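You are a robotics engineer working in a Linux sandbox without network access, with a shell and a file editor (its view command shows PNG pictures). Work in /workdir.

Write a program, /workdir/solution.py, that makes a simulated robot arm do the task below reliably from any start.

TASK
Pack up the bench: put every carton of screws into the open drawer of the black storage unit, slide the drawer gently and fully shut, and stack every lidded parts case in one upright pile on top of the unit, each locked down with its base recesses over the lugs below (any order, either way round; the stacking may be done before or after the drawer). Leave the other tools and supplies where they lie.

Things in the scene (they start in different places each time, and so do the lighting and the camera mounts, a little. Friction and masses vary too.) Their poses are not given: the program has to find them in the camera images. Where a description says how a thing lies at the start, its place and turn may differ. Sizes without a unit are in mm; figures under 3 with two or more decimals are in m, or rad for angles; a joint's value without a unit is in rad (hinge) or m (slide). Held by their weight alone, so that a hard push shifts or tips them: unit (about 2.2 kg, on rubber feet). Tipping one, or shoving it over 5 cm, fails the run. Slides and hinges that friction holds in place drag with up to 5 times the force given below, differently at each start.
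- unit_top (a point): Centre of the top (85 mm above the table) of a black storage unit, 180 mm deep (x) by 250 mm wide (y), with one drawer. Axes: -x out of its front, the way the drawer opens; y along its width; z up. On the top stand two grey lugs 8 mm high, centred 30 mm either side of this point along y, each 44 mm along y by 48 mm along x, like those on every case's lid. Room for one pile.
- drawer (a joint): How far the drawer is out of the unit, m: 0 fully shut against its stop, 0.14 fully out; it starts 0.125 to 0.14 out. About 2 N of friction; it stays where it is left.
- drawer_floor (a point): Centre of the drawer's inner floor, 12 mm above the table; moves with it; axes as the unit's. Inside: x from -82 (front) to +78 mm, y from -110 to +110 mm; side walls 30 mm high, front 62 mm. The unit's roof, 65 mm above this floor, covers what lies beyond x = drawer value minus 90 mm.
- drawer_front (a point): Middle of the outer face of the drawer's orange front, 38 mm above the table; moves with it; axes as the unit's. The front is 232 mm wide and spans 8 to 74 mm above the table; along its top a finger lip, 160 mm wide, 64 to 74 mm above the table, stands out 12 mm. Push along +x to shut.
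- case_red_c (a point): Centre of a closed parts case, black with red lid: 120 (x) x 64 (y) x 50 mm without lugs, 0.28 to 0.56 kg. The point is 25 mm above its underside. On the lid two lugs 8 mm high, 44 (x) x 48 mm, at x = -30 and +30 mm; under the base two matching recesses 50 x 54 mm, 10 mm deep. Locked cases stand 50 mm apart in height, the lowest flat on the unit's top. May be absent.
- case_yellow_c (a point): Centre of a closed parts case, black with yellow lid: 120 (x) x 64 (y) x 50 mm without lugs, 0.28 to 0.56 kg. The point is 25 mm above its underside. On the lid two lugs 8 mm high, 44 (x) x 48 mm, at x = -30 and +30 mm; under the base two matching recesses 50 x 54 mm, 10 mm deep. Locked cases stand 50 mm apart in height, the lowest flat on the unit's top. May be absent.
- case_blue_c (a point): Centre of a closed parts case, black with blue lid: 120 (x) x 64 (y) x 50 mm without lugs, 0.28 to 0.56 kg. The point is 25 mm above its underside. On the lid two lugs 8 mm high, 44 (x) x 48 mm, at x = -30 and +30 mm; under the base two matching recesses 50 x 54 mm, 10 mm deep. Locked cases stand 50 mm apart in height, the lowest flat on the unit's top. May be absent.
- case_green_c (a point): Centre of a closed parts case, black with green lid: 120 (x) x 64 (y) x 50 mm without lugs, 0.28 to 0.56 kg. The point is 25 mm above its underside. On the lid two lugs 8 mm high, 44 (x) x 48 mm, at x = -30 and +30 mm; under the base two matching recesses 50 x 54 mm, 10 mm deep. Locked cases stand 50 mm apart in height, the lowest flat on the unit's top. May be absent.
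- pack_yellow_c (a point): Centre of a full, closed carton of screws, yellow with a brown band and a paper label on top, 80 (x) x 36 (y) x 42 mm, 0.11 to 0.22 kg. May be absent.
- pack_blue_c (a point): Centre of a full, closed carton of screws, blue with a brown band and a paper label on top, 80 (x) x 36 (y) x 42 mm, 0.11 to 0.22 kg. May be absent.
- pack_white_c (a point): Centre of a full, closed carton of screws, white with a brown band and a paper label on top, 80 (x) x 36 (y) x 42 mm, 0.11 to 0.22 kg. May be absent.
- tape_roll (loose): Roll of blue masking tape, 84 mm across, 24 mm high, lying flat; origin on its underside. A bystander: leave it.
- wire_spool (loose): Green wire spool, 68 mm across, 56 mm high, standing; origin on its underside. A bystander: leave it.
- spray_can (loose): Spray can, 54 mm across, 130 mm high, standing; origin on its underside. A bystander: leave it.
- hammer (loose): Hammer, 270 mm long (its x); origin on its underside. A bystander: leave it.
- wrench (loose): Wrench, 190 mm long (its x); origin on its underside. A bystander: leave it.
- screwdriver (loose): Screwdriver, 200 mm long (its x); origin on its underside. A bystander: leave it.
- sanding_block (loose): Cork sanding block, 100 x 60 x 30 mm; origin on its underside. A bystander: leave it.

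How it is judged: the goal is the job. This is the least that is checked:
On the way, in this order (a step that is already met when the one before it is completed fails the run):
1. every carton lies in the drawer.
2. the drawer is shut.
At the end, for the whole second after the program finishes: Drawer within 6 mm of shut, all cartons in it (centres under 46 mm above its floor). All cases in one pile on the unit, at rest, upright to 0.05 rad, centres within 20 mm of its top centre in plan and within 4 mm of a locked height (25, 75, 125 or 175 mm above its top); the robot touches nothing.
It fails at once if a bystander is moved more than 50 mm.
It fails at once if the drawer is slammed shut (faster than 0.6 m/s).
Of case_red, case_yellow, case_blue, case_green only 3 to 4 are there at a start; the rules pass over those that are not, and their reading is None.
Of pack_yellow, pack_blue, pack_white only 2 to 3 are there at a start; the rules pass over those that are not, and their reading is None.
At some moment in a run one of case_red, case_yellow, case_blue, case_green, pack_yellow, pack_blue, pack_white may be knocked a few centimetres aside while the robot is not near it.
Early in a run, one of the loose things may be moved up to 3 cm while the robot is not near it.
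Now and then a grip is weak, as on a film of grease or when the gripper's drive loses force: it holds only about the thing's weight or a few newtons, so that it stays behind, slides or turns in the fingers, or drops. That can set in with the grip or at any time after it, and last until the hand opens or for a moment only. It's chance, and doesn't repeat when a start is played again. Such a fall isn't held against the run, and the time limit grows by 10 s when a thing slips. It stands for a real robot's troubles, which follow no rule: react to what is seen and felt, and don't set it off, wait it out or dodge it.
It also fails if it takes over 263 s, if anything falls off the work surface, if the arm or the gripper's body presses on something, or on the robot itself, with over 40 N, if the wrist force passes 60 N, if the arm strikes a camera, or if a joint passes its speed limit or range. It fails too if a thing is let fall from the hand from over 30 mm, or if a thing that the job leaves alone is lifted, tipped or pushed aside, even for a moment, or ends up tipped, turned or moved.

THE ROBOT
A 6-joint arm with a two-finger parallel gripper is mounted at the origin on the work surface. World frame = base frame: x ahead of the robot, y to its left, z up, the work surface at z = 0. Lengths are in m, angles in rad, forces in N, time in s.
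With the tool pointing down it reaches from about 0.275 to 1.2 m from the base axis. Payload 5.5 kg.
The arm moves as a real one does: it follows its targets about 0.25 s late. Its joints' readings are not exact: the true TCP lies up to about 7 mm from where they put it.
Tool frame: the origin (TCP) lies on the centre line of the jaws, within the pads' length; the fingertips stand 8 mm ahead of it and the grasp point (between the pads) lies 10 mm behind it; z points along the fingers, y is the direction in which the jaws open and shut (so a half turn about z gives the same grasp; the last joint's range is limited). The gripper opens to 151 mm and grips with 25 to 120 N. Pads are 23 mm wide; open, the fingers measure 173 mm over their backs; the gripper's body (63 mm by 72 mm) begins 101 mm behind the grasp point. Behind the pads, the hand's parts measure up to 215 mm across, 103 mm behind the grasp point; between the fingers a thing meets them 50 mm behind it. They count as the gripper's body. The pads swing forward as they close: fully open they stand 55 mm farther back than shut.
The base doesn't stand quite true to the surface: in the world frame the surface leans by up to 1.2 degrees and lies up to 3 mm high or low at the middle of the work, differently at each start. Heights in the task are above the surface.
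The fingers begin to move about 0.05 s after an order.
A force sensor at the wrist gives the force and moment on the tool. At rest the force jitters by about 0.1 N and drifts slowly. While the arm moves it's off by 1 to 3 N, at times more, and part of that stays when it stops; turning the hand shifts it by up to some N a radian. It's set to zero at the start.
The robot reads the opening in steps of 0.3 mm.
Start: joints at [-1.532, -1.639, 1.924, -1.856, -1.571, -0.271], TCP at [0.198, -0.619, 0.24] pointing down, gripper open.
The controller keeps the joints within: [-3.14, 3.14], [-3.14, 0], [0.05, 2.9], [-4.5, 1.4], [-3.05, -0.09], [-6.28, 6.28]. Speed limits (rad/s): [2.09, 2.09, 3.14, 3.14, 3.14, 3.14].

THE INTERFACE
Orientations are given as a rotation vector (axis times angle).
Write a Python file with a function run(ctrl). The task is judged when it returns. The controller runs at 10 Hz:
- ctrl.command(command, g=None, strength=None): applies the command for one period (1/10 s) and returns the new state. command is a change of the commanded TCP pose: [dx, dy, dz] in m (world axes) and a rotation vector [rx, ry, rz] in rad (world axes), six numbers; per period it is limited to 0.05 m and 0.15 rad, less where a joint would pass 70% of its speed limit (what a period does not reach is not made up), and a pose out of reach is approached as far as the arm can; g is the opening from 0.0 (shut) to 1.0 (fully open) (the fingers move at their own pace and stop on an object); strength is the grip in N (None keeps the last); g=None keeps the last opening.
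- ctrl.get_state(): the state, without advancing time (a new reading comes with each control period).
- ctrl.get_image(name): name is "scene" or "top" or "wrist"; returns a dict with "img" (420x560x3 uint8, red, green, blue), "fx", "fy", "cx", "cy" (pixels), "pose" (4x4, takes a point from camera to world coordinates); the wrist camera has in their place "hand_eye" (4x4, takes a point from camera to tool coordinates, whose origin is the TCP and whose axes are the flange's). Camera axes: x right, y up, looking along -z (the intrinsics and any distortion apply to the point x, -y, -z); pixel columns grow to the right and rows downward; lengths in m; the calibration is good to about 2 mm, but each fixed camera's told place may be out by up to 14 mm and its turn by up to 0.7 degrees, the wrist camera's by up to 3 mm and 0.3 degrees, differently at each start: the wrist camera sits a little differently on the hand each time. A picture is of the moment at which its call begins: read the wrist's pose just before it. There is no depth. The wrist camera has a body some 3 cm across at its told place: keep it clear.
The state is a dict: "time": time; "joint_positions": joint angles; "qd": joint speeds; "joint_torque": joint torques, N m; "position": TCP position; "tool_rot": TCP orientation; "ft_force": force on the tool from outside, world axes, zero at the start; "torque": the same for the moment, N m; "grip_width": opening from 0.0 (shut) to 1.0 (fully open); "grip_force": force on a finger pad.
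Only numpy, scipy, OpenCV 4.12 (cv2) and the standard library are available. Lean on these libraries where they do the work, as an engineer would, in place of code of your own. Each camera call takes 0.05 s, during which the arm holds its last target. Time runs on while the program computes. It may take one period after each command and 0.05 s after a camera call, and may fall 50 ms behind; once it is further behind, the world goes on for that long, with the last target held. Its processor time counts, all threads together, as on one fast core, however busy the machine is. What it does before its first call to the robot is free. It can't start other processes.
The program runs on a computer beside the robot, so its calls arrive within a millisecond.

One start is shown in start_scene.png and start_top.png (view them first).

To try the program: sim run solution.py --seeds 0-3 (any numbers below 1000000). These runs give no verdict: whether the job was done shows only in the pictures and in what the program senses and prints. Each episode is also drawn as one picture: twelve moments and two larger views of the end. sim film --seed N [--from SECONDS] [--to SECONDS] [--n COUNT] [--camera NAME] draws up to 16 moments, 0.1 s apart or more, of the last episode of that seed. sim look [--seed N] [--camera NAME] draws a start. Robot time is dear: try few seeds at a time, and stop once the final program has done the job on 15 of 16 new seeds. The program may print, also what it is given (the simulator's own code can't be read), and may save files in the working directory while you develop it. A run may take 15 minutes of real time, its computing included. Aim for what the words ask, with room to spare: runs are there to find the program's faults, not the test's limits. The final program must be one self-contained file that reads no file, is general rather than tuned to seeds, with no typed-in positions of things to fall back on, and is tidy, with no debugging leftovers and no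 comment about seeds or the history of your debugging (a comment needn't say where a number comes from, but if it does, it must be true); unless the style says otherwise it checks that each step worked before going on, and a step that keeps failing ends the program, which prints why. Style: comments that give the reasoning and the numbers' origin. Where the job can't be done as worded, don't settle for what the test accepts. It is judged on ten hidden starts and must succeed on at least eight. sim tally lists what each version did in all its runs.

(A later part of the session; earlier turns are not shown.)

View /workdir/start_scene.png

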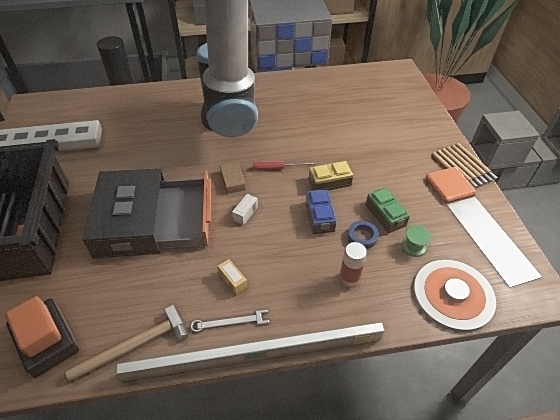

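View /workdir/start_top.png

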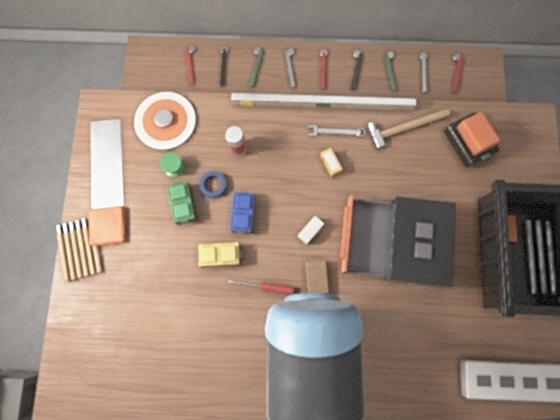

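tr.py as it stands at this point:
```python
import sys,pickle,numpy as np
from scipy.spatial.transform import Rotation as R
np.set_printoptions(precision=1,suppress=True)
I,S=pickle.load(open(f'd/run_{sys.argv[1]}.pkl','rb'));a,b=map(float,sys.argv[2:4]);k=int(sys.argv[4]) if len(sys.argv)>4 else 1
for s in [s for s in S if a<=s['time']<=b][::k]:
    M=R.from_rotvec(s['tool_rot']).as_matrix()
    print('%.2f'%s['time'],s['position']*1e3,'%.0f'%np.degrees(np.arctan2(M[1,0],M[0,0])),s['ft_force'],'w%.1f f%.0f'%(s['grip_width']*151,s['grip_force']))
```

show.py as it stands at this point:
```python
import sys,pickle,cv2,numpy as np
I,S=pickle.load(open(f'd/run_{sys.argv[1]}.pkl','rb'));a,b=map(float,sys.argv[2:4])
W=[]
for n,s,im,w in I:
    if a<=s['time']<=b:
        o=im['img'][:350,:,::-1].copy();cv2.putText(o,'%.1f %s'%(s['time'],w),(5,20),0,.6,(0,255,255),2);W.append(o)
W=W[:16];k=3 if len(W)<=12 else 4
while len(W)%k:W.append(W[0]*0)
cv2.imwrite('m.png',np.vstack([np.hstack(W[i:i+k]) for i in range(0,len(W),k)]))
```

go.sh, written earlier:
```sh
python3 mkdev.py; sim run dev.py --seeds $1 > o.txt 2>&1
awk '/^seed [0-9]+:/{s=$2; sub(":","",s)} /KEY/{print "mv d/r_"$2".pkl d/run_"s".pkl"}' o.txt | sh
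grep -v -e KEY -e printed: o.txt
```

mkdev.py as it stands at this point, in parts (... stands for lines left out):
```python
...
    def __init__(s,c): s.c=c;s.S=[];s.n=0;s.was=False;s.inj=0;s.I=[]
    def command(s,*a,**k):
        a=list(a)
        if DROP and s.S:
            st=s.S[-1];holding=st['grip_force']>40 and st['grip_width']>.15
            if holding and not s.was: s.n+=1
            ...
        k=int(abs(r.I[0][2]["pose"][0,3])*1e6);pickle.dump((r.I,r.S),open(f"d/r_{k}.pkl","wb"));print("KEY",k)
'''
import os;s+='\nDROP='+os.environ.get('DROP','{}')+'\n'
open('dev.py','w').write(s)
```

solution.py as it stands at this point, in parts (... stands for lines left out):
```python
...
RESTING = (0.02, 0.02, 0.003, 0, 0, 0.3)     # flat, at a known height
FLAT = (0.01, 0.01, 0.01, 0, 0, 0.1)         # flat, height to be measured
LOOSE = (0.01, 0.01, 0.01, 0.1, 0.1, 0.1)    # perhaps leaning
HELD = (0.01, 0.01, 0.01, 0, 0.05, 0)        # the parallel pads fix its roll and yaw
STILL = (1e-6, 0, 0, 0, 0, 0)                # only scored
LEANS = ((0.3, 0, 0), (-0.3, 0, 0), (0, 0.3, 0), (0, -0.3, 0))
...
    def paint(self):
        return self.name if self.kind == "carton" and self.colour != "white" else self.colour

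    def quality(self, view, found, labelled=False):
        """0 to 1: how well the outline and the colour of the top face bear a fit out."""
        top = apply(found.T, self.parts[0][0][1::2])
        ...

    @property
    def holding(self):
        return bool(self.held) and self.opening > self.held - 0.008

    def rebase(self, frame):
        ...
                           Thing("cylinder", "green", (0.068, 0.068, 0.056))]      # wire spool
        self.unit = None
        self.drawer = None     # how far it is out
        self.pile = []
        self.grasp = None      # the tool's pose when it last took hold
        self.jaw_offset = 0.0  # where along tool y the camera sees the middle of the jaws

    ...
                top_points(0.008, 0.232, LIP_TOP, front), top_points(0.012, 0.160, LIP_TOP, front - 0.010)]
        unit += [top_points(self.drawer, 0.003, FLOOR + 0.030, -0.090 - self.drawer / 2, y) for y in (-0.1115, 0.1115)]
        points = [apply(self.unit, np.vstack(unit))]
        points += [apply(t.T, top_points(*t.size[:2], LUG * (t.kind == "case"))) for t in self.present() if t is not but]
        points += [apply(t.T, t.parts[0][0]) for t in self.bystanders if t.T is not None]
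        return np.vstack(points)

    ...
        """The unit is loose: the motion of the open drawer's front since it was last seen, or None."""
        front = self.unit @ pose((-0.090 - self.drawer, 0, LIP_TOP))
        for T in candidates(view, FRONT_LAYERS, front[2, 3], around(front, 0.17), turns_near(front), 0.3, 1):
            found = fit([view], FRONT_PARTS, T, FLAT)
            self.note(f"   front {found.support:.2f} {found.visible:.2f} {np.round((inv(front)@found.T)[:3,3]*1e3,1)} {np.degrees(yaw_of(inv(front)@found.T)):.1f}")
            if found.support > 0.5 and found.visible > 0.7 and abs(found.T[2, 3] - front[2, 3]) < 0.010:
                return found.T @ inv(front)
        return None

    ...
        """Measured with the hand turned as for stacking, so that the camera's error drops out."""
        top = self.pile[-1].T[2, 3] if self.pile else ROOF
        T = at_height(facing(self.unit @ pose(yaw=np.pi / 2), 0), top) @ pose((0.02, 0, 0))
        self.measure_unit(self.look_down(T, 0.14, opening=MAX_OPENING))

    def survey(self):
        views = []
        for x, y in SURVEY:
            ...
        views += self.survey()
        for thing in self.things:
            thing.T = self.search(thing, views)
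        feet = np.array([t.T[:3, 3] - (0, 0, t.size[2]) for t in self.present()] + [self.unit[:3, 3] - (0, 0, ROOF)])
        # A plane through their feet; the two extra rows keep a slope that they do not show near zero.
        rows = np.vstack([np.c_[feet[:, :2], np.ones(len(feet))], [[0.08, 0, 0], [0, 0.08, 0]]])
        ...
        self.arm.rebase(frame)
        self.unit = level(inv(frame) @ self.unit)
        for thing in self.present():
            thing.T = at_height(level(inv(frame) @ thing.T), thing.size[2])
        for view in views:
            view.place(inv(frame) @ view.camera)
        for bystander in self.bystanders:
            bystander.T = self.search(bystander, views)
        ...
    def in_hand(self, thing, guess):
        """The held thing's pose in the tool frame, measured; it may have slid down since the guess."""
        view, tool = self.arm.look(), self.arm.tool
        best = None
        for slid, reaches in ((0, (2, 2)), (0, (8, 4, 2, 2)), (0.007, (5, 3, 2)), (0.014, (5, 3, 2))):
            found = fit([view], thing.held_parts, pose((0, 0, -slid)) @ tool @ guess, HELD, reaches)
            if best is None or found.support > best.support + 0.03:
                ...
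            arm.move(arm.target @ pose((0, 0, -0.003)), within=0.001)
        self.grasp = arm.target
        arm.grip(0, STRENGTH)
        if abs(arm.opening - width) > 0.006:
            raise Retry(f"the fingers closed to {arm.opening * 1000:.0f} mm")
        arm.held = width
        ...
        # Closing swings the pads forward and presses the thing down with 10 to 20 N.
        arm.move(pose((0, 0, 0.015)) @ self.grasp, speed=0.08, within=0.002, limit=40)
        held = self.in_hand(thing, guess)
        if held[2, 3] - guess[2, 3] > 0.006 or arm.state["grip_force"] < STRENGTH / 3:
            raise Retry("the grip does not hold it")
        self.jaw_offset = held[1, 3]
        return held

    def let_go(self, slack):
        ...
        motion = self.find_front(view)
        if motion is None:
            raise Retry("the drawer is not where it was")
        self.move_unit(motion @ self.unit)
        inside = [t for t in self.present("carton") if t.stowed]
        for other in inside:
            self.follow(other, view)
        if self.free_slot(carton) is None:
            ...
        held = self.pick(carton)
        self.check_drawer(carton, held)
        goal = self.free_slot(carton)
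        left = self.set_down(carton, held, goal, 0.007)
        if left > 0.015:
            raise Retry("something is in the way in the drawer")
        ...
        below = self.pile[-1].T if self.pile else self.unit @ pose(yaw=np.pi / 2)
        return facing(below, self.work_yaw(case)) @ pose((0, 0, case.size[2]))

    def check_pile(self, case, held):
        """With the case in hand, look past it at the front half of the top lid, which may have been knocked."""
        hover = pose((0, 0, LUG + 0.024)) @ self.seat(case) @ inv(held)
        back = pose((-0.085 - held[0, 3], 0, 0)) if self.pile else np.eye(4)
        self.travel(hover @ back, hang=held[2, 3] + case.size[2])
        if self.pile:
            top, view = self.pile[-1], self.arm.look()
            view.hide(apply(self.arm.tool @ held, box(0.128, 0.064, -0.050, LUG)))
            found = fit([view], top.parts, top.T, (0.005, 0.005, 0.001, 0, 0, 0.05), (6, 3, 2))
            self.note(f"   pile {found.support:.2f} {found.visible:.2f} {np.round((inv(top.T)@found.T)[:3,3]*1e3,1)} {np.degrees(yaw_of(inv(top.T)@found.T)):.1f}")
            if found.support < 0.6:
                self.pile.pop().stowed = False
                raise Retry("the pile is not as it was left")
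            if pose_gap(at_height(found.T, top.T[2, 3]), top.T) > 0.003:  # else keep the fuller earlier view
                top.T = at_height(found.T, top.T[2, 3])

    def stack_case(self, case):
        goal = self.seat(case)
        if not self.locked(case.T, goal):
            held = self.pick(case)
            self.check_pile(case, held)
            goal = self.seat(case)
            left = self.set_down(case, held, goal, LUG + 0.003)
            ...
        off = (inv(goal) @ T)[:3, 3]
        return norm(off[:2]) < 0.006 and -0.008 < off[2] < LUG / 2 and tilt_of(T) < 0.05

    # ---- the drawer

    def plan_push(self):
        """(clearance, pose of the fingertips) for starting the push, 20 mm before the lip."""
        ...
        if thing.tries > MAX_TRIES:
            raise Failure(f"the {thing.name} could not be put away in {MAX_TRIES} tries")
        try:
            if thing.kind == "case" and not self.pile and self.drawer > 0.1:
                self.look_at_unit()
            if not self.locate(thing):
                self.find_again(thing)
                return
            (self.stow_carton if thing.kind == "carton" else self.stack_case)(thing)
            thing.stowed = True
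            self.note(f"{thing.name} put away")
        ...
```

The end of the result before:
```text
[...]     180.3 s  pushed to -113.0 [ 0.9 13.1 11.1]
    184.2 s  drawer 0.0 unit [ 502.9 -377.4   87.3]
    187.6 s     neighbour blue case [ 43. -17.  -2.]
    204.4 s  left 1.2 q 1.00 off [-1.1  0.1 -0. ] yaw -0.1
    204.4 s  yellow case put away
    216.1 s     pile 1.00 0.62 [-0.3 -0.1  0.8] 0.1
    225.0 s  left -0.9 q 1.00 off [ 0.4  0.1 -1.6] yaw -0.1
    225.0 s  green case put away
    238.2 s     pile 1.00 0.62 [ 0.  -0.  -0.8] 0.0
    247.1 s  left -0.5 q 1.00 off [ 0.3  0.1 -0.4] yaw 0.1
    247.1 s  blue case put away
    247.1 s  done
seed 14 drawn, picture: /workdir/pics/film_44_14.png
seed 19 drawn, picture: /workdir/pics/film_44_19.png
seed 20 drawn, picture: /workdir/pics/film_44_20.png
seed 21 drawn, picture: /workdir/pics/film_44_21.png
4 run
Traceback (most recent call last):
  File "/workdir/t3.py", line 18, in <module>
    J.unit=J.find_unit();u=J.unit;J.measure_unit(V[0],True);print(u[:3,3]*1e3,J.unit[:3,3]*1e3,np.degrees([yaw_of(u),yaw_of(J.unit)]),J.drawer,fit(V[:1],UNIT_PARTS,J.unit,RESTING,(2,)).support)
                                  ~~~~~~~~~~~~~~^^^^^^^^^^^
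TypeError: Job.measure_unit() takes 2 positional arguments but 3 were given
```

```bash
cd /workdir; python3 tr.py 14 108.2 109.6; python3 tr.py 14 112 126 10; python3 tr.py 21 84.6 85.8; python3 show.py 20 25 70; cp m.png m2.png;  python3 show.py 19 103 145; cp m.png m3.png; python3 show.py 21 75 160
```

View /workdir/m2.png

View /workdir/m3.png

```text
108.21 [444.2 108.9 207. ] 0 [-0.5  0.  -2.7] w61.7 f72
108.31 [446.9  77.3 206.7] 1 [ 0.6 -0.5 -1.6] w61.7 f72
108.41 [449.7  45.7 206.6] 2 [-0.3  0.4 -0.3] w67.9 f0
108.51 [452.5  14.1 206.5] 3 [-0.8  0.7 -0.1] w69.3 f0
108.61 [455.2 -17.6 206.4] 3 [ 0.6 -1.2 -0.4] w69.3 f0
108.71 [457.9 -49.2 206.2] 4 [ 1.7 -0.7  0.4] w69.3 f0
108.81 [460.6 -80.9 206.1] 5 [1.1 1.2 0.6] w69.3 f0
108.91 [ 463.2 -112.6  206. ] 6 [ 2.   0.2 -1.4] w69.3 f0
109.01 [ 465.9 -144.3  205.9] 6 [ 1.3 -1.4 -0.4] w69.3 f0
109.11 [ 468.5 -176.   205.8] 7 [0.7 0.1 0.2] w69.3 f0
109.21 [ 471.  -207.7  205.7] 8 [-0.1  0.9  0.1] w69.3 f0
109.31 [ 473.4 -238.   205.6] 8 [ 0.2 -1.4  0.7] w69.3 f0
109.41 [ 475.2 -264.7  205.4] 9 [-0.7 -2.5  1.7] w69.3 f0
109.51 [ 476.5 -285.7  205.1] 10 [-1.9 -0.7  0.4] w69.3 f0
112.01 [ 561.  -301.2  206.5] 10 [-0.1  0.2 -0.4] w69.3 f0
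113.01 [ 534.4 -155.1  254.3] 7 [ 0.2 -0.2 -1.3] w69.3 f0
114.01 [476.4 155.6 250.8] -1 [0.5 0.3 0.1] w69.3 f0
115.01 [418.7 460.2 241.3] -8 [-0.3  0.9  0.3] w69.3 f0
116.01 [411.1 509.4  58.6] -9 [-0.6 -0.4 -0.4] w69.3 f0
117.01 [411.1 509.3  53.1] -9 [ 0.2  0.2 -0.2] w69.3 f0
118.01 [411.2 509.3  49.1] -9 [ 0.1 -0.1 -0.2] w69.3 f0
119.01 [411.3 509.3  45.1] -9 [-0.  -0.1 -0.2] w69.3 f0
120.01 [411.4 509.3  41.1] -9 [-0.4 -0.3 -0.4] w69.3 f0
121.01 [411.5 509.3  37.1] -9 [-0.2  0.1 -0.3] w69.3 f0
122.01 [411.6 509.2  33.1] -9 [-0.1 -0.5  0. ] w69.3 f0
123.01 [411.7 509.2  29.8] -9 [ 0.1  0.  -0.4] w76.0 f0
124.01 [394.2 513.6 142.5] -9 [ 0.2 -0.8  1.1] w81.9 f0
125.06 [347.3 520.3 161.3] -9 [ 0.1 -0.1 -1.1] w104.5 f0
84.67 [ 534.4 -231.9   63.4] 78 [-0.1 -0.3 -1.8] w33.5 f61
84.78 [ 534.5 -232.    62.6] 78 [ 0.2  0.  -1.9] w33.5 f61
84.88 [ 534.5 -232.1   61.1] 78 [ 0.6  0.4 -1.4] w33.5 f61
84.97 [ 534.5 -232.3   58.7] 78 [ 0.4  0.2 -1.4] w33.5 f61
85.08 [ 534.5 -232.4   55.5] 78 [ 0.6  0.2 -1.7] w33.5 f61
85.17 [ 534.5 -232.5   52.1] 78 [ 0.2  0.4 -2.1] w33.5 f61
85.28 [ 534.8 -232.7   49.3] 78 [-1.9  5.2 19.1] w33.5 f64
85.38 [ 535.8 -233.4   48. ] 78 [-1.6  7.  28.4] w33.5 f65
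85.47 [ 536.1 -233.7   47.8] 78 [-2.5  6.5 29.4] w33.5 f65
85.58 [ 536.  -233.9   48.7] 78 [-0.2 -3.5 15.6] w33.5 f63
85.67 [ 535.4 -233.3   50.4] 78 [-0.8 -0.2 -3.2] w33.5 f61
85.78 [ 534.5 -232.4   55.1] 78 [-1.2  0.1 -2.3] w33.5 f61
```

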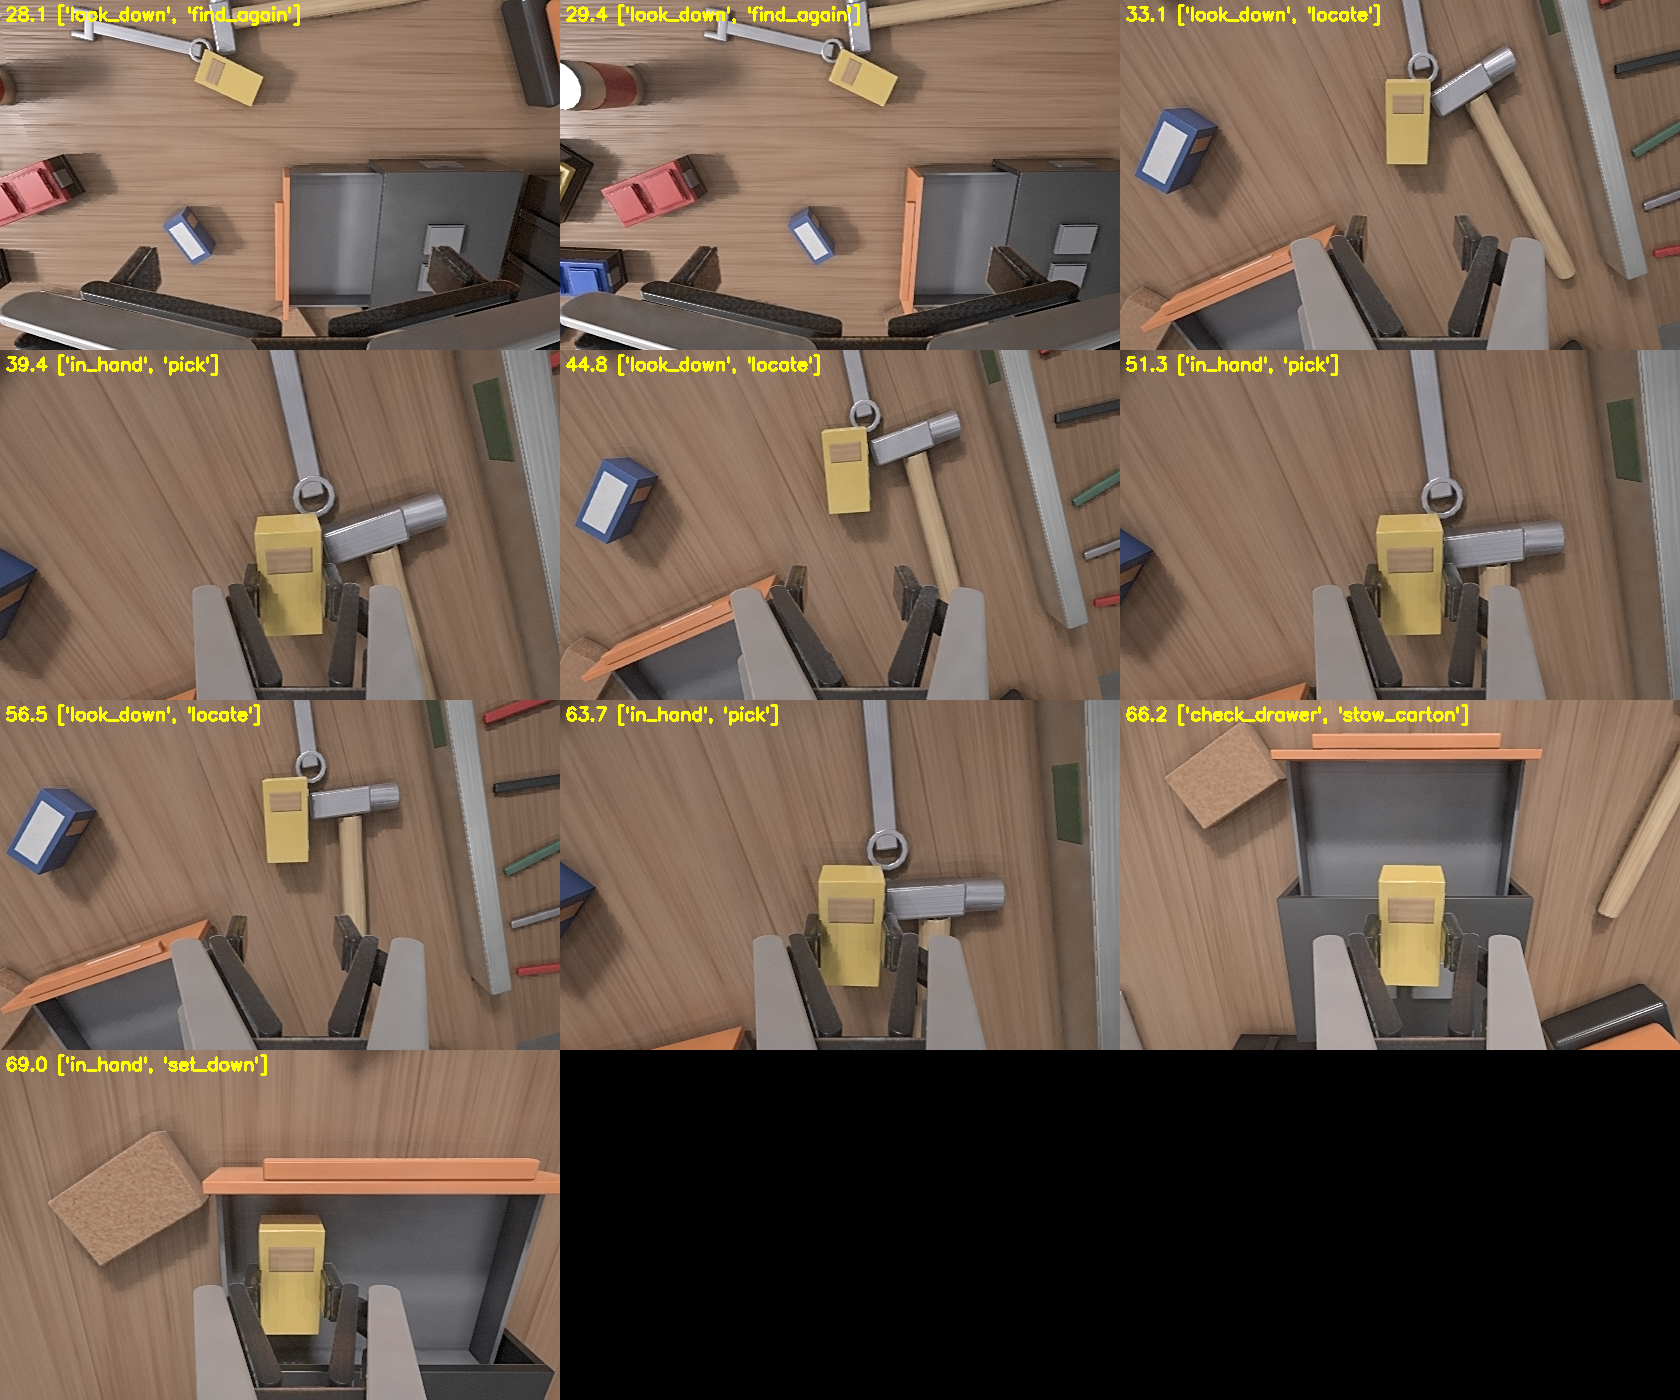

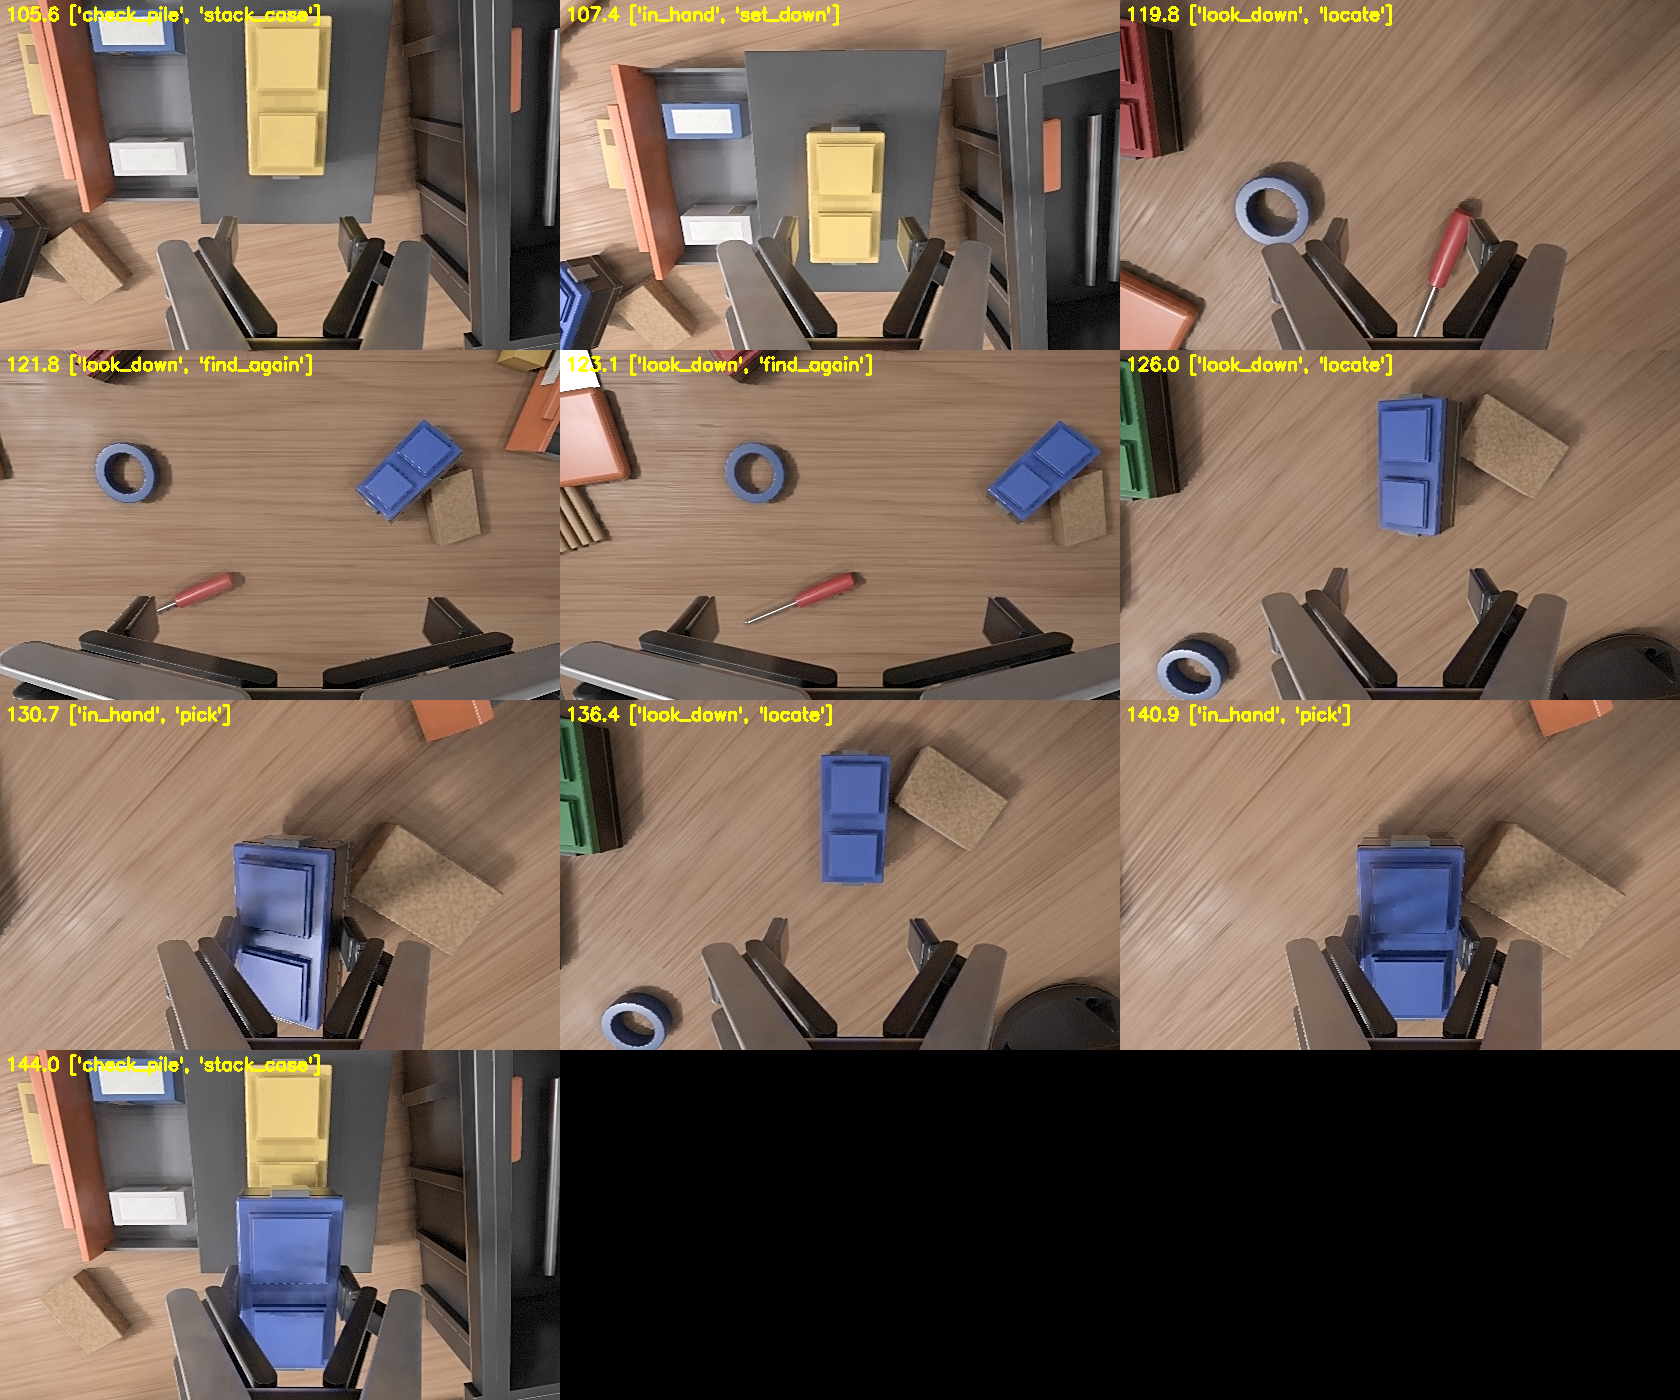

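```bash
cd /workdir; python3 - <<'E'
exec(open('ed.py').read())
rep("return bool(self.held) and self.opening > self.held - 0.008",'return bool(self.held) and self.opening > self.held - 0.008 and self.state["grip_force"] > 0.2')
rep("HELD = (0.01, 0.01, 0.01, 0, 0.05, 0)        # the parallel pads fix its roll and yaw",
"""SLID = (0.01, 0.01, 0.01, 0, 0, 0)           # in the hand, where the parallel pads fix roll and yaw
TURNED = (0.01, 0.01, 0.01, 0, 0.1, 0)       # the same, but it may have swung between the pads""")
cut("        best = None\n        for slid","        d=inv",'''
        def measure(sigma, slid, reaches):
            return fit([view], thing.held_parts, pose((0, 0, -slid)) @ tool @ guess, sigma, reaches)

        # Half its outline is hidden, so a bigger change has to fit clearly better to be believed.
        fits = [(0, measure(SLID, 0, (2, 2))), (0.03, measure(SLID, 0, (8, 4, 2)))]
        fits += [(0.05, measure(SLID, slid, (5, 3, 2))) for slid in (0.007, 0.014)]
        if thing.kind == "case":
            fits += [(0.15, measure(TURNED, slid, (8, 4, 2, 2))) for slid in (0, 0.007)]
        best = max(fits, key=lambda option: option[1].support - option[0])[1]
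''')
rep("held[2, 3] - guess[2, 3] > 0.006 or","held[2, 3] - guess[2, 3] > 0.009 or")
rep("found = fit([view], FRONT_PARTS, T, FLAT)","found = fit([view], FRONT_PARTS, T, RESTING)")
rep("                return found.T @ inv(front)","                return at_height(found.T, front[2, 3]) @ inv(front)")
rep("self.set_down(carton, held, goal, 0.007)","self.set_down(carton, held, goal, 0.010)")
rep('''        if abs(arm.opening - width) > 0.006:''','''        if abs(arm.opening - width) > 0.007:''')
rep("        self.jaw_offset = held[1, 3]\n","        if width < CARTON[0]:  # in a crosswise grasp the fingers hide the edges that show this\n            self.jaw_offset = held[1, 3]\n")
cut("    def check_pile","    def stack_case",'''    def check_pile(self, case, held):
        """With the case in hand, look past it at what it goes onto, which may have been knocked."""
        hover = pose((0, 0, LUG + 0.024)) @ self.seat(case) @ inv(held)
        self.travel(hover @ pose((-0.085 - held[0, 3], 0, 0)), hang=held[2, 3] + case.size[2])
        view = self.arm.look()
        view.hide(apply(self.arm.tool @ held, box(CASE[0] + LATCHES, CASE[1], -CASE[2], LUG)))
        T, parts = (self.pile[-1].T, self.pile[-1].parts) if self.pile else (self.unit, UNIT_PARTS[1:])
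        found = fit([view], parts, T, (0.005, 0.005, 0, 0, 0, 0.05))
        self.note(f"   pile {found.support:.2f} {found.visible:.2f} {np.round((inv(T)@found.T)[:3,3]*1e3,1)} {np.degrees(yaw_of(inv(T)@found.T)):.1f}")
        if found.support < 0.6:
            if self.pile:
                self.pile.pop().stowed = False
            self.lugs_known = False
            raise Retry("what it goes onto is not as it was left")
        if pose_gap(found.T, T) > 0.003:  # a smaller change is the error of this partial view
            if self.pile:
                self.pile[-1].T = found.T
            else:
                self.move_unit(found.T)

''')
rep("and not self.pile and self.drawer > 0.1:","and not self.pile and not self.lugs_known:")
rep("        self.pile = []\n","        self.lugs_known = False  # measured well enough to stack on\n        self.pile = []\n        self.homes = []        # (pose, length) of the things as first found: places known to be bare\n")
rep("0.14, opening=MAX_OPENING))\n","0.14, opening=MAX_OPENING))\n        self.lugs_known = True\n")
rep("        self.move_unit(motion @ self.unit)\n","        self.move_unit(motion @ self.unit)\n        self.lugs_known = False\n")
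rep("            thing.T = at_height(level(inv(frame) @ thing.T), thing.size[2])\n","            thing.T = at_height(level(inv(frame) @ thing.T), thing.size[2])\n            self.homes.append((thing.T, thing.size[0]))\n")
rep("RESTS = ","LATCHES = 0.008  # what the two latches add to a case's length, from the pictures\nRESTS = ")
rep('''    def quality(''','''    def crosswise(self):
        """The same thing described with its length as the width, for a grasp by the ends."""
        length, width, height = self.size
        return replace(self, size=(width, length + LATCHES * (self.kind == "case"), height),
                       T=self.T @ pose(yaw=np.pi / 2))

    def quality(''')
rep("for t in self.present() if t is not but]","for t in self.present()\n                   if but is None or t.name != but.name]")
rep('''    # ---- the drawer
''','''    def move_clear(self, thing):
        """No room along its sides: take it by the ends to a free place, to be grasped again there."""
        obstacles = self.obstacles(but=thing)
        places = [replace(thing, T=at_height(T, thing.size[2])) for T, length in self.homes if length >= thing.size[0]]
        for place in sorted(places, key=lambda p: norm(p.T[:2, 3] - thing.T[:2, 3])):
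            taken = (abs(apply(inv(place.T), obstacles)[:, :2]) < np.array(thing.size[:2]) / 2 + 0.005).all(axis=1).any()
            if not taken and min(self.plan_grasp(p)[0] for p in (place, place.crosswise())) > 0.004:
                break
        else:
            raise Retry("there is no room for the fingers and no free place to move it to")
        across = thing.crosswise()
        held = self.pick(across)
        goal = facing(place.crosswise().T, yaw_of(self.arm.tool))
        self.travel(at_height(goal, CAN_HEIGHT + thing.size[2]) @ inv(held), hang=held[2, 3] + thing.size[2], within=0.004)
        # The fingers reach beyond the place known to be bare, so they feel from above the flat things.
        self.set_down(across, held, goal, 0.020)
        self.let_go(0.010)
        thing.T = place.T

    # ---- the drawer
''')
rep('''            (self.stow_carton if thing''','''            if self.plan_grasp(thing)[0] < 0 and not self.in_drawer(thing):
                self.move_clear(thing)
                self.note(f"{thing.name} moved clear")
                return
            (self.stow_carton if thing''')
save()
s=open('mkdev.py').read()
s=s.replace("if DROP and s.S:","if s.S:")
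s=s.replace("open('dev.py'","""if os.environ.get('CLEAR'): s=s.replace('if self.plan_grasp(thing)[0] < 0 and','if (self.plan_grasp(thing)[0] < 0 or (thing.tries==1 and thing.colour==%r)) and'%os.environ['CLEAR'])
open('dev.py'""")
open('mkdev.py','w').write(s)
E
CLEAR=blue sh go.sh 9,11;  DROP='{1:0.0,5:0.1}' sh go.sh 19,20
```

```text
seed 9: ran (56.27 s, 8.87 s of it while the program computed)
  peaks (forces smoothed over 0.04 s; joint_speed as a share of its limit): {'wrist_N': 16.01, 'joint_speed': 0.36}
     10.8 s  found red case, yellow case, blue case, yellow carton, blue carton
     24.6 s     hand 0.55 [-1.  -0.  -3.2] [-0.  0.  0.]
     36.4 s  blue carton moved clear
     52.0 s  stopped: the blue carton cannot be found lying in a way it can be picked up
seed 11: ran (136.34 s, 7.49 s of it while the program computed)
  peaks (forces smoothed over 0.04 s; joint_speed as a share of its limit): {'wrist_N': 18.44, 'joint_speed': 0.4}
     10.6 s  found yellow case, green case, blue case, blue carton, white carton
     22.8 s     hand 1.00 [-0.3  0.4 -3.1] [ 0. -0.  0.]
     25.1 s     front 0.79 1.00 [ 1.   3.1 -0.9] 0.1
     33.6 s  left 3.1 q 0.99 off [ 0.  -0.2  5. ]
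     33.6 s  white carton put away
     36.3 s     moved blue carton [52. 15.  2.]
     44.9 s     hand 0.69 [-3.9 -0.3 -3.7] [0. 0. 0.]
     56.9 s  blue carton moved clear
     63.0 s  refound (0.08, 0.036, 0.042) [416. 105.  45.] tilt 0
     67.4 s     front 0.60 0.70 [ 2.7 46.3  0. ] -0.3
     76.6 s     front 0.78 1.00 [ 0.  0. -1.] -0.0
     85.3 s  left 2.6 q 0.94 off [ 0.2 -0.3  2.7]
     85.3 s  blue carton put away
    107.3 s  pushed to -114.6 [ 1.5 11.   4.2]
    111.1 s  drawer 0.0 unit [ 577.6 -237.8   88.3]
    119.5 s  blue case: the fingers closed to 119 mm
    134.7 s  stopped: the blue case cannot be found lying in a way it can be picked up
seed 9 drawn, picture: /workdir/pics/film_46_9.png
seed 11 drawn, picture: /workdir/pics/film_46_11.png
2 run
seed 19: ran (203.23 s, 7.78 s of it while the program computed)
  peaks (forces smoothed over 0.04 s; joint_speed as a share of its limit): {'wrist_N': 16.02, 'joint_speed': 0.42}
     10.7 s  found red case, yellow case, green case, blue case, yellow carton, blue carton, white carton
     16.5 s     neighbour white carton [-33. -21.  -0.]
     23.6 s     hand 0.92 [-0.8  3.  -1.6] [-0.  0.  0.]
    INJECT 25.1417 [ 0.53463609 -0.02091191  0.19049472]
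     25.4 s  yellow carton: it slipped out of the fingers
     29.3 s  refound (0.08, 0.042, 0.036) [ 607. -131.   37.] tilt 0
     44.9 s     front 0.76 1.00 [ 4.8 -4.7 -1.3] 0.3
     53.7 s  left 2.5 q 1.00 off [ 0.5 -0.1  4.2]
     53.7 s  white carton put away
     56.0 s     front 0.62 0.93 [  0.1 -21.   -1.6] 0.0
     65.4 s     front 0.79 1.00 [-0.1  0.4 -2.4] -0.1
     74.6 s  left 1.2 q 1.00 off [ 0.6 -0.1  1.1]
     74.6 s  blue carton put away
     85.1 s     hand 1.00 [  0.1  -0.1 -12.9] [ 0. -0. -0.]
     85.1 s  yellow case: the grip does not hold it
    INJECT 97.3083 [0.46255839 0.0913097  0.19628459]
     97.6 s  yellow case: it slipped out of the fingers
    100.7 s  refound (0.12, 0.064, 0.05) [450.  51.  50.] tilt 0
    110.9 s     pile 0.81 0.72 [0.3 0.1 0. ] 0.3
    119.1 s  left 1.2 q 1.00 off [-1.1  0.1  0.4] yaw -0.0
    119.1 s  yellow case put away
    130.5 s     pile 1.00 0.62 [-0.1 -0.3  0. ] 0.1
    139.4 s  left -0.8 q 1.00 off [ 0.5 -0.  -0.4] yaw -0.1
    139.4 s  blue case put away
    152.4 s     pile 1.00 0.62 [-0.1 -0.3  0. ] 0.1
    161.1 s  left -0.3 q 1.00 off [0.3 0.1 0.4] yaw -0.1
    161.1 s  red case put away
    169.2 s     hand 1.00 [ 0.2 -0.2 -7.7] [-0.   6.4  0. ]
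    170.1 s  green case: it slipped out of the fingers
    174.2 s  refound (0.12, 0.064, 0.05) [626. 225.  51.] tilt 0
    186.2 s     pile 1.00 0.43 [-0.  -0.4  0. ] -0.1
    195.2 s  left -1.3 q 1.00 off [ 0.4  0.3 -1.5] yaw -0.1
    195.2 s  green case put away
    199.8 s     front 0.72 0.95 [ 2.1 -5.9  6.4] 0.2
    199.8 s  yellow carton: there is no room for the fingers
    200.7 s     front 0.67 0.96 [0.2 0.7 6.8] 0.1
    200.7 s  yellow carton: there is no room for the fingers
    201.2 s     front 0.64 0.97 [0.1 4.3 5.5] 0.2
    201.2 s  yellow carton: there is no room for the fingers
    201.8 s     front 0.67 0.95 [ 0.3 -4.7  3.5] 0.2
    201.8 s  yellow carton: there is no room for the fingers
    201.8 s  stopped: the yellow carton could not be put away in 5 tries
seed 20: ran (190.42 s, 6.47 s of it while the program computed)
  peaks (forces smoothed over 0.04 s; joint_speed as a share of its limit): {'wrist_N': 23.29, 'joint_speed': 0.41}
     10.7 s  found red case, yellow case, blue case, yellow carton, blue carton
     23.9 s     hand 0.90 [  0.    1.7 -14.3] [ 0.  0. -0.]
     23.9 s  yellow carton: the grip does not hold it
     39.2 s     front 0.79 1.00 [ 1.2 -0.6 -3. ] -0.0
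     48.5 s  left 0.7 q 1.00 off [0.3 0.6 1.4]
     48.5 s  yellow carton put away
     57.6 s  blue carton: the grip does not hold it
    INJECT 69.6583 [0.49443545 0.00866869 0.1288382 ]
     70.0 s  blue carton: it slipped out of the fingers
     73.3 s  refound (0.08, 0.042, 0.036) [538. -57.  37.] tilt 0
     76.6 s     front 0.60 0.92 [-0.4 33.3 -1.2] -0.0
     87.2 s     front 0.79 1.00 [ 0.4 -0.1 -2.3] 0.0
     89.9 s     hand 0.58 [-0.1 -0.  -0.2] [-0.  0.  0.]
     96.5 s  left 0.9 q 0.86 off [-0.1  0.4  1.1]
     96.5 s  blue carton put away
    119.8 s  pushed to -111.7 [-4.3 16.9 16. ]
    123.6 s  drawer 0.0 unit [ 490.4 -359.6   88. ]
    127.0 s     neighbour grey cylinder [  9.   0. -14.]
    135.8 s     pile 0.86 0.72 [ 0.4 -0.2  0. ] -0.2
    144.9 s  left -1.5 q 0.92 off [-0.6  0.9 -0.6] yaw -0.1
    144.9 s  red case put away
    158.0 s     pile 0.96 0.62 [-0.1 -0.3  0. ] 0.1
    166.7 s  left -0.1 q 1.00 off [ 0.   0.8 -0.4] yaw -0.1
    166.7 s  yellow case put away
    180.0 s     pile 1.00 0.62 [-0.1 -0.4  0. ] 0.1
    189.1 s  left -1.2 q 0.98 off [-0.4  0.6 -0.8] yaw 0.1
    189.1 s  blue case put away
    189.1 s  done
seed 19 drawn, picture: /workdir/pics/film_48_19.png
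seed 20 drawn, picture: /workdir/pics/film_48_20.png
2 run
```

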